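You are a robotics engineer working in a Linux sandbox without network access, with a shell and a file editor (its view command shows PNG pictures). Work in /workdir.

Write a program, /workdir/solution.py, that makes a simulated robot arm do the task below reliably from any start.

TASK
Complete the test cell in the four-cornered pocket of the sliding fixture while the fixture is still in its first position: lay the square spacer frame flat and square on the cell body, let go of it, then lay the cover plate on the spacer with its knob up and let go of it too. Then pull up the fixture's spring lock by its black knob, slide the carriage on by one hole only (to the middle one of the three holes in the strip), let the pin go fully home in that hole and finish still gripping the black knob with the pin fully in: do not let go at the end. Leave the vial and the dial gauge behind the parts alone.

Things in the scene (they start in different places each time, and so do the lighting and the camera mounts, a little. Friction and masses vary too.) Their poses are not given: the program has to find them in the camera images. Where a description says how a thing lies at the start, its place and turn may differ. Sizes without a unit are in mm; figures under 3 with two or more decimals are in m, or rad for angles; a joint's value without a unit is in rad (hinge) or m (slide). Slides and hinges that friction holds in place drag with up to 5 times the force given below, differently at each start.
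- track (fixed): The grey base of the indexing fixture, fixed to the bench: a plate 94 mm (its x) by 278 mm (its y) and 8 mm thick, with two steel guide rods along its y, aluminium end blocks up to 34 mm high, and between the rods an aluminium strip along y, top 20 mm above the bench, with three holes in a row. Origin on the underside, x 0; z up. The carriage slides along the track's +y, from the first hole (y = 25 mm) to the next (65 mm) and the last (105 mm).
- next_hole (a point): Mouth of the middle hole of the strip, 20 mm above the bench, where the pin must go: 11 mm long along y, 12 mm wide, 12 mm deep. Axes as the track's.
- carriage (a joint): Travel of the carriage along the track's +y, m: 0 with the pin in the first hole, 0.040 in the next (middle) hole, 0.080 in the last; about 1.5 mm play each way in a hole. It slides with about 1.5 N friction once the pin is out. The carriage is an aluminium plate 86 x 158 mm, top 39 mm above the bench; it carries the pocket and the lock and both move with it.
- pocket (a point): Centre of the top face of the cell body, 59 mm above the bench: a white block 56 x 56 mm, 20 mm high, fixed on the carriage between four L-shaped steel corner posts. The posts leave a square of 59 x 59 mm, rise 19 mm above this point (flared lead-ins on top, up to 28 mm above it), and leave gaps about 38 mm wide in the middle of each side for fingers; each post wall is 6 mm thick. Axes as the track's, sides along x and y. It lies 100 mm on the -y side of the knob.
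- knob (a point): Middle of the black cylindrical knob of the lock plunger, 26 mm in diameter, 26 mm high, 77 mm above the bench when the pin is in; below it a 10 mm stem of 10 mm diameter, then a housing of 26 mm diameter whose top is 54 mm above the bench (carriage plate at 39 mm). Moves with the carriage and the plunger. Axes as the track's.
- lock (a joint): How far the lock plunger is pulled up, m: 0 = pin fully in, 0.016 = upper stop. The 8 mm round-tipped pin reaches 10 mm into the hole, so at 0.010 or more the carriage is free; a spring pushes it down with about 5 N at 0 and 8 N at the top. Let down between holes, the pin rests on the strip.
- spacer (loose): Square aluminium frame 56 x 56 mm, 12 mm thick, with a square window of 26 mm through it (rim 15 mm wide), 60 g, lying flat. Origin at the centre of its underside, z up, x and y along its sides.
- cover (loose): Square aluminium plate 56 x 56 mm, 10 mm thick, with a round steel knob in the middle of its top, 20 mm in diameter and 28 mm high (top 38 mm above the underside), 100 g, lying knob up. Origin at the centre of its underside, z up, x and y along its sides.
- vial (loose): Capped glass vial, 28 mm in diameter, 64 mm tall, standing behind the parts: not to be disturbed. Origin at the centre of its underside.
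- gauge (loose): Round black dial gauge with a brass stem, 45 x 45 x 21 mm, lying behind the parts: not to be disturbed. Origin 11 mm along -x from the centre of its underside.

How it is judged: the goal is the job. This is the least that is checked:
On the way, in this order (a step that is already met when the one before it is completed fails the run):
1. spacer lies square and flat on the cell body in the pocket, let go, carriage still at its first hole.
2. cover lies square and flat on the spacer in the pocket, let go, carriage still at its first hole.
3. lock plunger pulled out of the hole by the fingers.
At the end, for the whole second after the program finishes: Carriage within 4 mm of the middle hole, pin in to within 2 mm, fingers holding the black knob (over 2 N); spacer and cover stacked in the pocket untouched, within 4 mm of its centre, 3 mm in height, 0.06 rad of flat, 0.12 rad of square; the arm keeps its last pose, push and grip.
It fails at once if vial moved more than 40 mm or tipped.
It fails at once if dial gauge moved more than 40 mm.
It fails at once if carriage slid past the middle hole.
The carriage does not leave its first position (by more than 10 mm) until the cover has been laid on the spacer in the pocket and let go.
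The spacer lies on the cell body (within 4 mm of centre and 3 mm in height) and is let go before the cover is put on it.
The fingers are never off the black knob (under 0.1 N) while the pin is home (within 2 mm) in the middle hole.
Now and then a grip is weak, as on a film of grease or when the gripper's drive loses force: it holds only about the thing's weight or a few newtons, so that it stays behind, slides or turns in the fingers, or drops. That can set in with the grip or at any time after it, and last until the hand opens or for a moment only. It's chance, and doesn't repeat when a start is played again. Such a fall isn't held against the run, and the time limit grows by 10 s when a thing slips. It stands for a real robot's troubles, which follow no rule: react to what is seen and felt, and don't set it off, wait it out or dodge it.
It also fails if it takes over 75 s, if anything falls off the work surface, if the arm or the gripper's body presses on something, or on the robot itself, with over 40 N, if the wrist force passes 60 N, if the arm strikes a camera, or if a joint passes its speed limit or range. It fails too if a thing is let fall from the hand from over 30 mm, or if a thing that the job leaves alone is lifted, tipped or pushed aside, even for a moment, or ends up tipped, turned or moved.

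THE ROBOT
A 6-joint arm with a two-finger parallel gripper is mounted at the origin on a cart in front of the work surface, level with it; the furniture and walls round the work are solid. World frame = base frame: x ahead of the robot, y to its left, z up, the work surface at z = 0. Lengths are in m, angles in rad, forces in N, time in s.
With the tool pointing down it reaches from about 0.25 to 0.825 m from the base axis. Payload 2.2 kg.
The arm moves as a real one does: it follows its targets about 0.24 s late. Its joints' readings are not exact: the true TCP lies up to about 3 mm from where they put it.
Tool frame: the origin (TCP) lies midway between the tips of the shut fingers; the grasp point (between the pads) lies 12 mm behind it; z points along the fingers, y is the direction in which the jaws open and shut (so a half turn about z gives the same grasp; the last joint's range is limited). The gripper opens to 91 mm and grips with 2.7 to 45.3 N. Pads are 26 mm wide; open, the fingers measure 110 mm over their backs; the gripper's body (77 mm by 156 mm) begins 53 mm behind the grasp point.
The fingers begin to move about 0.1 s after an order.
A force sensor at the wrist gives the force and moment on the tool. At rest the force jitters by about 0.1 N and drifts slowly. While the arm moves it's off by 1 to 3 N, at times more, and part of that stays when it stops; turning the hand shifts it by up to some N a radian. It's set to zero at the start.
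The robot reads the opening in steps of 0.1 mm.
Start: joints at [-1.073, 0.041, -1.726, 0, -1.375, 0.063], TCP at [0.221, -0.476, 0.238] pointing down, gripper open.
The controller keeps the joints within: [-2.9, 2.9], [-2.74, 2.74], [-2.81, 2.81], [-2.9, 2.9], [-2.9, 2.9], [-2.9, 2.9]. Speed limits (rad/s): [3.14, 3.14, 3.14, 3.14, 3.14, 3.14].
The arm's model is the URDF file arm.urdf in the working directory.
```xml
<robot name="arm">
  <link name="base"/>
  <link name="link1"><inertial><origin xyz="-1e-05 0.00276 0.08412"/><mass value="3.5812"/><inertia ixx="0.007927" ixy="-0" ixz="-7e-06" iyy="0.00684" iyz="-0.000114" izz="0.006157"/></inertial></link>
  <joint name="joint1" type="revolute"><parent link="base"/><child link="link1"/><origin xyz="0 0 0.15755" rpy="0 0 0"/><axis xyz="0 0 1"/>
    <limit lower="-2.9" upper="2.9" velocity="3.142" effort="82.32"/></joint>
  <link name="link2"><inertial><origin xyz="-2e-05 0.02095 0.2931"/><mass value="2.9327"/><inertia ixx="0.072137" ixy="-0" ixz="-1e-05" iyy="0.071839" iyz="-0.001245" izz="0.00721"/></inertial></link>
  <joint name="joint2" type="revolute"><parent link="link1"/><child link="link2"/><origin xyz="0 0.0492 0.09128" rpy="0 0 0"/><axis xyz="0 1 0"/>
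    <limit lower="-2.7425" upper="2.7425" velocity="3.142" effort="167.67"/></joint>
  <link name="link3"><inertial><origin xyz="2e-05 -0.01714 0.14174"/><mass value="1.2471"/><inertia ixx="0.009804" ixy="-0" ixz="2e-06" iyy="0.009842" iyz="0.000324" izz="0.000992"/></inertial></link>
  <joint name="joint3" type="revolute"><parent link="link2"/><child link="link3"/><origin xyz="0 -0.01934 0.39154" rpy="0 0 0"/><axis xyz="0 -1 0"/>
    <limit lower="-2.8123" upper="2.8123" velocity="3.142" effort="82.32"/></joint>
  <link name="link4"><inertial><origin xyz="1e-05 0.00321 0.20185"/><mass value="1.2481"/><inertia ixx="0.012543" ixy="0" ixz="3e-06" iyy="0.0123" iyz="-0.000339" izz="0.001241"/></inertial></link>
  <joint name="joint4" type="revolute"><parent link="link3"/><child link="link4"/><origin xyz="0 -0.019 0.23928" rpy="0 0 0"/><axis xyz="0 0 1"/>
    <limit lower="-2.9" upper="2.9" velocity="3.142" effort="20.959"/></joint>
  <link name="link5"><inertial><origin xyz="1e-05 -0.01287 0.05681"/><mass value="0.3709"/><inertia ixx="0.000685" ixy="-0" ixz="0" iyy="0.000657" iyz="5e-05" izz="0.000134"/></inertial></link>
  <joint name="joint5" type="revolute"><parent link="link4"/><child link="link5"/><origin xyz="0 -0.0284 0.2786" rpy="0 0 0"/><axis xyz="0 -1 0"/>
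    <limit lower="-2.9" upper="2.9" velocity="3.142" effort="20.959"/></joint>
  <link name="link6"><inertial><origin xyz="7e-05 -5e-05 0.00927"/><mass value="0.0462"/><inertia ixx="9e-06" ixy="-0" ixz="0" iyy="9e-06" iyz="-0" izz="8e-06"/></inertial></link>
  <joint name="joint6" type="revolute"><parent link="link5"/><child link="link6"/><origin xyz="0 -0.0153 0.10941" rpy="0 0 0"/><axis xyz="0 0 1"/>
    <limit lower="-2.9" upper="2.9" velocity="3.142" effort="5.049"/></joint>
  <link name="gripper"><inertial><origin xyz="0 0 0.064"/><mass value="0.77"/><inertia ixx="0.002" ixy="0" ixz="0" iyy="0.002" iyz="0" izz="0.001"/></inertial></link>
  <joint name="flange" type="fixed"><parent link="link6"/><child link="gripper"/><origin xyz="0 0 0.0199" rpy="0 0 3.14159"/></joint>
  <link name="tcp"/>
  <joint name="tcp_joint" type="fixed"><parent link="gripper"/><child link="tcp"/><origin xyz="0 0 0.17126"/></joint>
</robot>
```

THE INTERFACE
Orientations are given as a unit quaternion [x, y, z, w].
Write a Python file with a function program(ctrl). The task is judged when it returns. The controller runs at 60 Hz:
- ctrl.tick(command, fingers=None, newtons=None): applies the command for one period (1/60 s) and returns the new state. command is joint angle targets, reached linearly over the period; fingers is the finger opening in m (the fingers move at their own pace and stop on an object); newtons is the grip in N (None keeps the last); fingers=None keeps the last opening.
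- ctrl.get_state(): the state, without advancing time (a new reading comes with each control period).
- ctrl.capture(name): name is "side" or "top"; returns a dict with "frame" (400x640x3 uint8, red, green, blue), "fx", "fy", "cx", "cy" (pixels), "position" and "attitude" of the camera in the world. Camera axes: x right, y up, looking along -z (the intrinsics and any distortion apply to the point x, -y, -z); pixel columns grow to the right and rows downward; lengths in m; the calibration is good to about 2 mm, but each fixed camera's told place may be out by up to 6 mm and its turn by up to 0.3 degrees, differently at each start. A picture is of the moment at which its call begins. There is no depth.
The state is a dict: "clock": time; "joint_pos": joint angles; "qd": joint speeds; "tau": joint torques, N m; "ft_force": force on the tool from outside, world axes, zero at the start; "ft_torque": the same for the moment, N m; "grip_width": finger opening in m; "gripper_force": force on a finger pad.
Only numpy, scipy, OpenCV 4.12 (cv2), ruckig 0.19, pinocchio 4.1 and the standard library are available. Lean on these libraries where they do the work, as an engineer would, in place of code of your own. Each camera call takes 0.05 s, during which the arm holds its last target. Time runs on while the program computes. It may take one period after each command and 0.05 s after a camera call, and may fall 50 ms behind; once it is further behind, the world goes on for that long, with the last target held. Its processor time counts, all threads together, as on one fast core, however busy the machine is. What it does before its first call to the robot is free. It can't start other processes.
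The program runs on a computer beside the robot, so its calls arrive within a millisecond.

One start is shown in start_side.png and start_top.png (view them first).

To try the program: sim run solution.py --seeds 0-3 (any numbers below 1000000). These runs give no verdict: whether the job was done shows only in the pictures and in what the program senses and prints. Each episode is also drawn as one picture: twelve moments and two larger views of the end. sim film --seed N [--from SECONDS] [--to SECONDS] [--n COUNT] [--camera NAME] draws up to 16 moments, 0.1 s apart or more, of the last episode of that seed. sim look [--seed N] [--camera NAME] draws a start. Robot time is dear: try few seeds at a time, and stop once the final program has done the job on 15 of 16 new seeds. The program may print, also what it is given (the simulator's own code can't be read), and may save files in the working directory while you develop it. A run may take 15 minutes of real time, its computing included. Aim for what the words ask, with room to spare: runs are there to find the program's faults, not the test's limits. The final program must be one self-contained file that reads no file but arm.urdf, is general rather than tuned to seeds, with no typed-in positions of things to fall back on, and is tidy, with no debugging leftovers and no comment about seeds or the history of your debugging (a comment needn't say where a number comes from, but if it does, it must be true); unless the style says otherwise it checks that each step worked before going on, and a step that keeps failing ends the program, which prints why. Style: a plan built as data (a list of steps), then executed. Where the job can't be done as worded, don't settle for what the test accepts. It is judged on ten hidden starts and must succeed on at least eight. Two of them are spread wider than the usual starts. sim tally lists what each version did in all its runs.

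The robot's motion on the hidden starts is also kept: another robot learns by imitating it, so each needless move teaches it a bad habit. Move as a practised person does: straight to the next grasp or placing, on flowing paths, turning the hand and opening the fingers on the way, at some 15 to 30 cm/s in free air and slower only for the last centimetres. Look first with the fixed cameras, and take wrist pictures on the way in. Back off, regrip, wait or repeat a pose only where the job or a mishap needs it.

```bash
cd /workdir; ls -la; sim --help; cat arm.urdf | head -5; nproc; python3 -c "import cv2, ruckig, pinocchio; print('ok')"
```

View /workdir/start_side.png

View /workdir/start_top.png

```text
total 856
drwxr-xr-x  3 agent agent   4096 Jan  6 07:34 .
drwxr-xr-x 23 root  root    4096 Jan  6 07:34 ..
-rw-r--r--  1 agent agent   3023 Jan  1  1970 arm.urdf
drwxr-xr-x  2 agent agent   4096 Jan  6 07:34 pics
-rw-r--r--  1 agent agent 443506 Jan  1  1970 start_side.png
-rw-r--r--  1 agent agent 410558 Jan  1  1970 start_top.png
usage: sim [-h] {run,look,film,tally} ...

positional arguments:
  {run,look,film,tally}

options:
  -h, --help            show this help message and exit
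<robot name="arm">
  <link name="base"/>
  <link name="link1"><inertial><origin xyz="-1e-05 0.00276 0.08412"/><mass value="3.5812"/><inertia ixx="0.007927" ixy="-0" ixz="-7e-06" iyy="0.00684" iyz="-0.000114" izz="0.006157"/></inertial></link>
  <joint name="joint1" type="revolute"><parent link="base"/><child link="link1"/><origin xyz="0 0 0.15755" rpy="0 0 0"/><axis xyz="0 0 1"/>
    <limit lower="-2.9" upper="2.9" velocity="3.142" effort="82.32"/></joint>
4
ok
```

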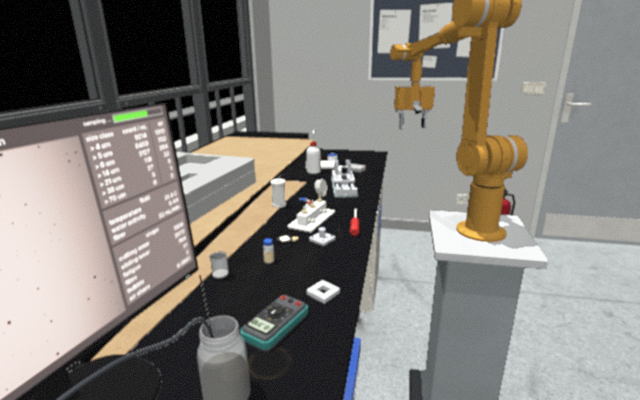

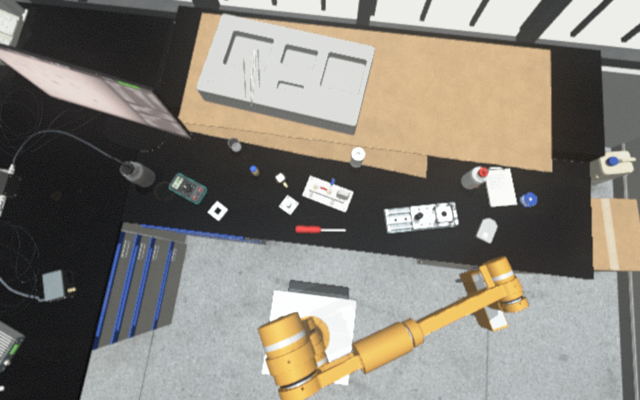

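```bash
cd /workdir; ls -la pics; for c in run look film tally; do sim $c --help; done; cat arm.urdf; python3 -c "
import cv2
for n in ['side','top']:
    im=cv2.imread(f'start_{n}.png');print(im.shape)
im=cv2.imread('start_top.png');cv2.imwrite('/tmp/a.png',cv2.resize(im[140:260,190:490],None,fx=5,fy=5,interpolation=cv2.INTER_CUBIC))
im=cv2.imread('start_side.png');cv2.imwrite('/tmp/b.png',cv2.resize(im[140:320,240:400],None,fx=6,fy=6,interpolation=cv2.INTER_CUBIC))
"; pip list 2>/dev/null
```

View /tmp/a.png

View /tmp/b.png

```text
total 8
drwxr-xr-x 2 agent agent 4096 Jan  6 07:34 .
drwxr-xr-x 3 agent agent 4096 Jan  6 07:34 ..
usage: sim run [-h] [--seeds SEEDS] [--film] program

positional arguments:
  program

options:
  -h, --help     show this help message and exit
  --seeds SEEDS
  --film
usage: sim look [-h] [--seed SEED] [--camera CAMERA]

options:
  -h, --help       show this help message and exit
  --seed SEED
  --camera CAMERA
usage: sim film [-h] [--seed SEED] [--from START] [--to STOP] [--n N]
                [--camera CAMERA]

options:
  -h, --help       show this help message and exit
  --seed SEED
  --from START
  --to STOP
  --n N
  --camera CAMERA
usage: sim tally [-h] [program]

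positional arguments:
  program

options:
  -h, --help  show this help message and exit
<robot name="arm">
  <link name="base"/>
  <link name="link1"><inertial><origin xyz="-1e-05 0.00276 0.08412"/><mass value="3.5812"/><inertia ixx="0.007927" ixy="-0" ixz="-7e-06" iyy="0.00684" iyz="-0.000114" izz="0.006157"/></inertial></link>
  <joint name="joint1" type="revolute"><parent link="base"/><child link="link1"/><origin xyz="0 0 0.15755" rpy="0 0 0"/><axis xyz="0 0 1"/>
    <limit lower="-2.9" upper="2.9" velocity="3.142" effort="82.32"/></joint>
  <link name="link2"><inertial><origin xyz="-2e-05 0.02095 0.2931"/><mass value="2.9327"/><inertia ixx="0.072137" ixy="-0" ixz="-1e-05" iyy="0.071839" iyz="-0.001245" izz="0.00721"/></inertial></link>
  <joint name="joint2" type="revolute"><parent link="link1"/><child link="link2"/><origin xyz="0 0.0492 0.09128" rpy="0 0 0"/><axis xyz="0 1 0"/>
    <limit lower="-2.7425" upper="2.7425" velocity="3.142" effort="167.67"/></joint>
  <link name="link3"><inertial><origin xyz="2e-05 -0.01714 0.14174"/><mass value="1.2471"/><inertia ixx="0.009804" ixy="-0" ixz="2e-06" iyy="0.009842" iyz="0.000324" izz="0.000992"/></inertial></link>
  <joint name="joint3" type="revolute"><parent link="link2"/><child link="link3"/><origin xyz="0 -0.01934 0.39154" rpy="0 0 0"/><axis xyz="0 -1 0"/>
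    <limit lower="-2.8123" upper="2.8123" velocity="3.142" effort="82.32"/></joint>
  <link name="link4"><inertial><origin xyz="1e-05 0.00321 0.20185"/><mass value="1.2481"/><inertia ixx="0.012543" ixy="0" ixz="3e-06" iyy="0.0123" iyz="-0.000339" izz="0.001241"/></inertial></link>
  <joint name="joint4" type="revolute"><parent link="link3"/><child link="link4"/><origin xyz="0 -0.019 0.23928" rpy="0 0 0"/><axis xyz="0 0 1"/>
    <limit lower="-2.9" upper="2.9" velocity="3.142" effort="20.959"/></joint>
  <link name="link5"><inertial><origin xyz="1e-05 -0.01287 0.05681"/><mass value="0.3709"/><inertia ixx="0.000685" ixy="-0" ixz="0" iyy="0.000657" iyz="5e-05" izz="0.000134"/></inertial></link>
  <joint name="joint5" type="revolute"><parent link="link4"/><child link="link5"/><origin xyz="0 -0.0284 0.2786" rpy="0 0 0"/><axis xyz="0 -1 0"/>
    <limit lower="-2.9" upper="2.9" velocity="3.142" effort="20.959"/></joint>
  <link name="link6"><inertial><origin xyz="7e-05 -5e-05 0.00927"/><mass value="0.0462"/><inertia ixx="9e-06" ixy="-0" ixz="0" iyy="9e-06" iyz="-0" izz="8e-06"/></inertial></link>
  <joint name="joint6" type="revolute"><parent link="link5"/><child link="link6"/><origin xyz="0 -0.0153 0.10941" rpy="0 0 0"/><axis xyz="0 0 1"/>
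    <limit lower="-2.9" upper="2.9" velocity="3.142" effort="5.049"/></joint>
  <link name="gripper"><inertial><origin xyz="0 0 0.064"/><mass value="0.77"/><inertia ixx="0.002" ixy="0" ixz="0" iyy="0.002" iyz="0" izz="0.001"/></inertial></link>
  <joint name="flange" type="fixed"><parent link="link6"/><child link="gripper"/><origin xyz="0 0 0.0199" rpy="0 0 3.14159"/></joint>
  <link name="tcp"/>
  <joint name="tcp_joint" type="fixed"><parent link="gripper"/><child link="tcp"/><origin xyz="0 0 0.17126"/></joint>
</robot>(400, 640, 3)
(400, 640, 3)
```

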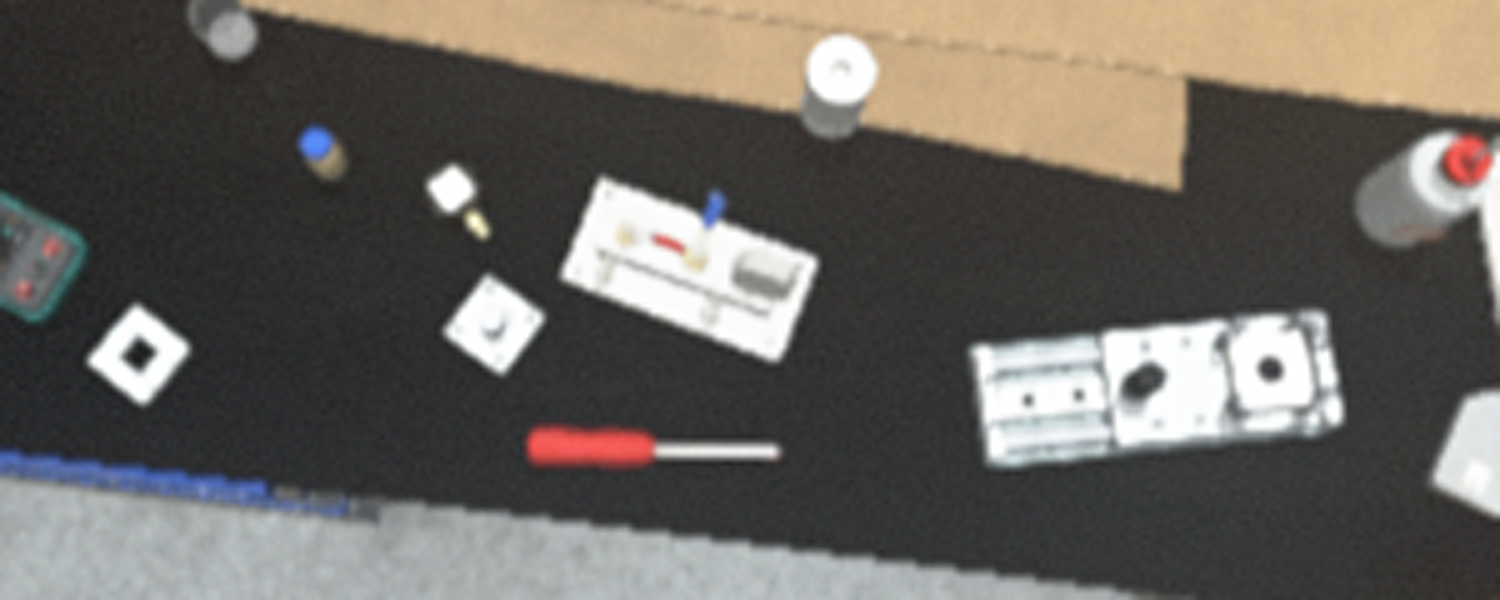

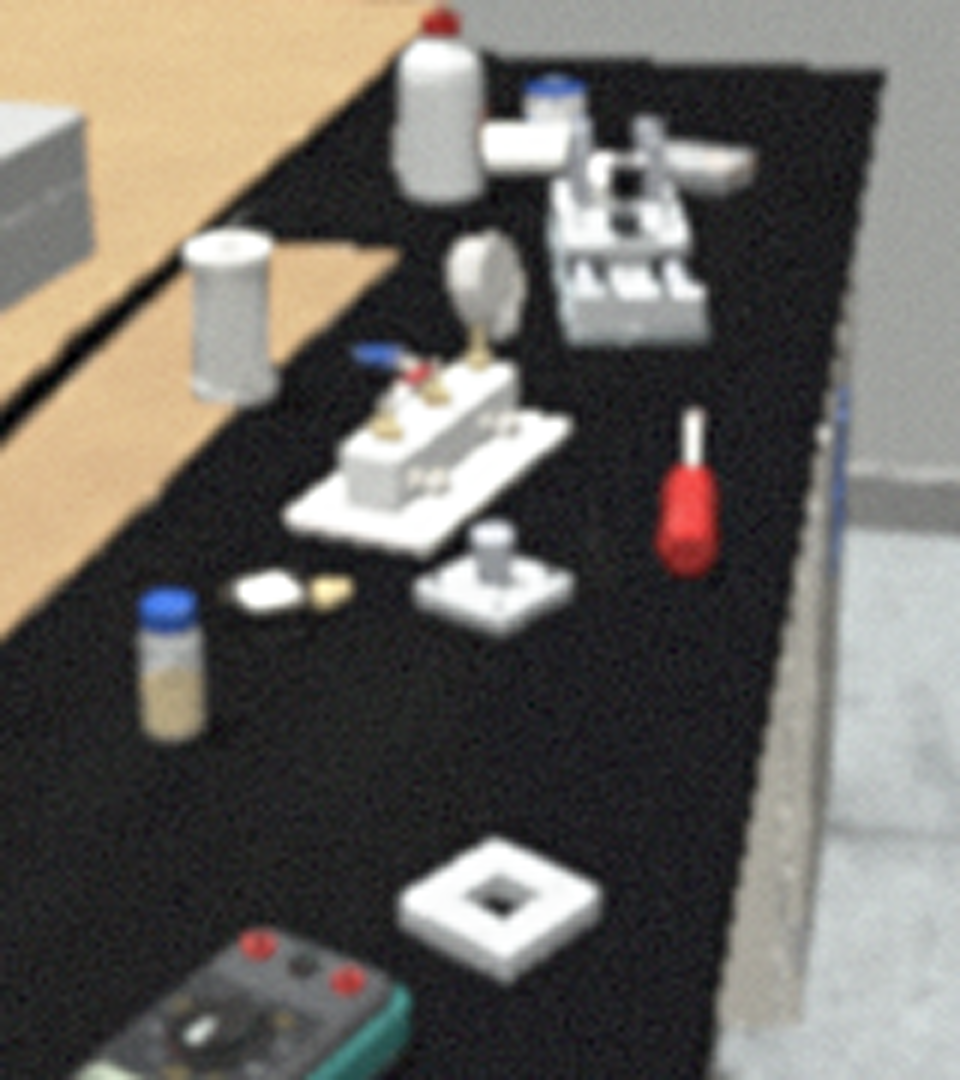

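```bash
cd /workdir; time sim look --seed 1; sim look --seed 2 --camera top; ls -la pics . ; mkdir -p data
cat > grab.py <<'E'
import numpy as np, pickle, time, os
def program(ctrl):
    s=ctrl.get_state(); print(s)
    d={}
    for n in ['top','side']:
        d[n]=[ctrl.capture(n) for _ in range(4)]
        print(n,{k:v for k,v in d[n][0].items() if k!='frame'})
    print(ctrl.get_state()['clock'])
    k=len(os.listdir('data'))
    pickle.dump(d,open(f'data/g{k:03d}_{os.getpid()}.pkl','wb'))
E
time sim run grab.py --seeds 0-3; ls data pics
```

```text
picture: /workdir/pics/look_1.png
picture: /workdir/pics/look_2.png
.:
total 856
drwxr-xr-x  3 agent agent   4096 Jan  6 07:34 .
drwxr-xr-x 23 root  root    4096 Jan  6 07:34 ..
-rw-r--r--  1 agent agent   3023 Jan  1  1970 arm.urdf
drwxr-xr-x  2 agent agent   4096 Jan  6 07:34 pics
-rw-r--r--  1 agent agent 443506 Jan  1  1970 start_side.png
-rw-r--r--  1 agent agent 410558 Jan  1  1970 start_top.png

pics:
total 844
drwxr-xr-x 2 agent agent   4096 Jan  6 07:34 .
drwxr-xr-x 3 agent agent   4096 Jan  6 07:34 ..
-rw-r--r-- 1 agent agent 440583 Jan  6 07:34 look_1.png
-rw-r--r-- 1 agent agent 410847 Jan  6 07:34 look_2.png
seed 0: ran (1.7 s)
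  peaks (forces smoothed over 0.04 s; joint_speed as a share of its limit): {'wrist_N': 0.02, 'joint_speed': 0.0}
  printed:
    {'clock': 0.0, 'joint_pos': array([-1.07340409e+00,  4.16259303e-02, -1.72705050e+00,  1.31508706e-04,
           -1.37459639e+00,  6.25893129e-02]), 'qd': array([ 0.00084683, -0.00017794, -0.00185916, -0.00021663,  0.00076402,
            0.00021381]), 'tau': array([ 5.61329348e-03, -1.98141691e+01,  1.27745500e+01, -4.57069547e-01,
           -1.52840990e-02,  3.82643974e-03]), 'ft_force': array([0., 0., 0.]), 'ft_torque': array([-6.59189132e-05, -9.27500168e-04,  5.61054497e-04]), 'gripper_force': 0.0, 'grip_width': 0.09127999999999999}
    top {'fx': 351.76691520344264, 'fy': 351.76691520344264, 'cx': 325.5411782663609, 'cy': 197.19831202907565, 'position': array([0.27281802, 0.00331649, 1.36619416]), 'attitude': array([ 0.06600739, -0.06750467, -0.70295966,  0.70493536])}
    side {'fx': 387.0848353038458, 'fy': 387.0848353038458, 'cx': 322.4368687729852, 'cy': 197.702886150558, 'position': array([0.26694497, 1.20646873, 0.5255854 ]), 'attitude': array([-0.05797042,  0.5721452 ,  0.81502681, -0.07085624])}
    0.4
seed 1: ran (1.7 s)
  peaks (forces smoothed over 0.04 s; joint_speed as a share of its limit): {'wrist_N': 0.02, 'joint_speed': 0.0}
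  printed:
    {'clock': 0.0, 'joint_pos': array([-1.07339913e+00,  4.16304770e-02, -1.72705742e+00,  1.26570357e-04,
           -1.37459499e+00,  6.26024356e-02]), 'qd': array([ 0.00010254,  0.00034673, -0.00170041,  0.00018653,  0.00283515,
            0.00115293]), 'tau': array([ 7.65853573e-03, -1.98265366e+01,  1.27792179e+01, -4.55668906e-01,
           -4.86199970e-03,  8.83672387e-03]), 'ft_force': array([0., 0., 0.]), 'ft_torque': array([0.01075025, 0.00716642, 0.00405081]), 'gripper_force': 0.0, 'grip_width': 0.09127999999999999}
    top {'fx': 351.76691520344264, 'fy': 351.76691520344264, 'cx': 325.5411782663609, 'cy': 197.19831202907565, 'position': array([ 0.27259425, -0.00737411,  1.36171041]), 'attitude': array([-0.05632575,  0.0599503 ,  0.71129331, -0.69806532])}
    side {'fx': 387.0848353038458, 'fy': 387.0848353038458, 'cx': 322.4368687729852, 'cy': 197.702886150558, 'position': array([0.28452727, 1.21146033, 0.54878796]), 'attitude': array([-0.05014369,  0.56443418,  0.82128817, -0.06622248])}
    0.4
seed 2: ran (1.7 s)
  peaks (forces smoothed over 0.04 s; joint_speed as a share of its limit): {'wrist_N': 0.02, 'joint_speed': 0.0}
  printed:
    {'clock': 0.0, 'joint_pos': array([-1.07339245e+00,  4.16306468e-02, -1.72705423e+00,  1.31046059e-04,
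           -1.37460039e+00,  6.26064159e-02]), 'qd': array([-3.16787639e-05, -3.25262646e-04, -9.68805237e-05,  6.19655995e-04,
            2.31362793e-03, -5.77603278e-04]), 'tau': array([ 5.64717506e-03, -1.98348503e+01,  1.27741814e+01, -4.57257566e-01,
           -1.44283048e-02, -6.73993085e-03]), 'ft_force': array([0., 0., 0.]), 'ft_torque': array([-0.00016503,  0.00156178,  0.00117773]), 'gripper_force': 0.0, 'grip_width': 0.09127999999999999}
    top {'fx': 351.76691520344264, 'fy': 351.76691520344264, 'cx': 325.5411782663609, 'cy': 197.19831202907565, 'position': array([ 0.25886617, -0.01489867,  1.39057938]), 'attitude': array([-0.06699346,  0.06312167,  0.7144999 , -0.6935542 ])}
    side {'fx': 387.0848353038458, 'fy': 387.0848353038458, 'cx': 322.4368687729852, 'cy': 197.702886150558, 'position': array([0.28960635, 1.20640768, 0.54387504]), 'attitude': array([-0.06174718,  0.56604019,  0.81921972, -0.06829963])}
    0.4
seed 3: ran (1.7 s)
  peaks (forces smoothed over 0.04 s; joint_speed as a share of its limit): {'wrist_N': 0.02, 'joint_speed': 0.0}
  printed:
    {'clock': 0.0, 'joint_pos': array([-1.07339726e+00,  4.16297541e-02, -1.72705918e+00,  1.30482251e-04,
           -1.37458831e+00,  6.25998215e-02]), 'qd': array([-0.00020893,  0.00069476, -0.00066353,  0.00083391,  0.00144884,
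           -0.00032485]), 'tau': array([-2.24662772e-03, -1.98488180e+01,  1.27720566e+01, -4.46676416e-01,
           -9.97770856e-03, -1.29866651e-03]), 'ft_force': array([0., 0., 0.]), 'ft_torque': array([-0.00846308,  0.00132555,  0.00645162]), 'gripper_force': 0.0, 'grip_width': 0.09127999999999999}
    top {'fx': 351.76691520344264, 'fy': 351.76691520344264, 'cx': 325.5411782663609, 'cy': 197.19831202907565, 'position': array([ 0.27411648, -0.01532479,  1.38549629]), 'attitude': array([-0.06197522,  0.05925687,  0.70898025, -0.69999622])}
    side {'fx': 387.0848353038458, 'fy': 387.0848353038458, 'cx': 322.4368687729852, 'cy': 197.702886150558, 'position': array([0.26655896, 1.20395095, 0.54057155]), 'attitude': array([-0.04888553,  0.56527481,  0.81811011, -0.09365061])}
    0.4
4 run
data:
g000_961.pkl
g001_966.pkl
g002_964.pkl
g003_965.pkl

pics:
look_1.png
look_2.png

real	0m7.449s
user	0m0.039s
sys	0m0.019s

real	0m16.032s
user	0m0.047s
sys	0m0.000s
```

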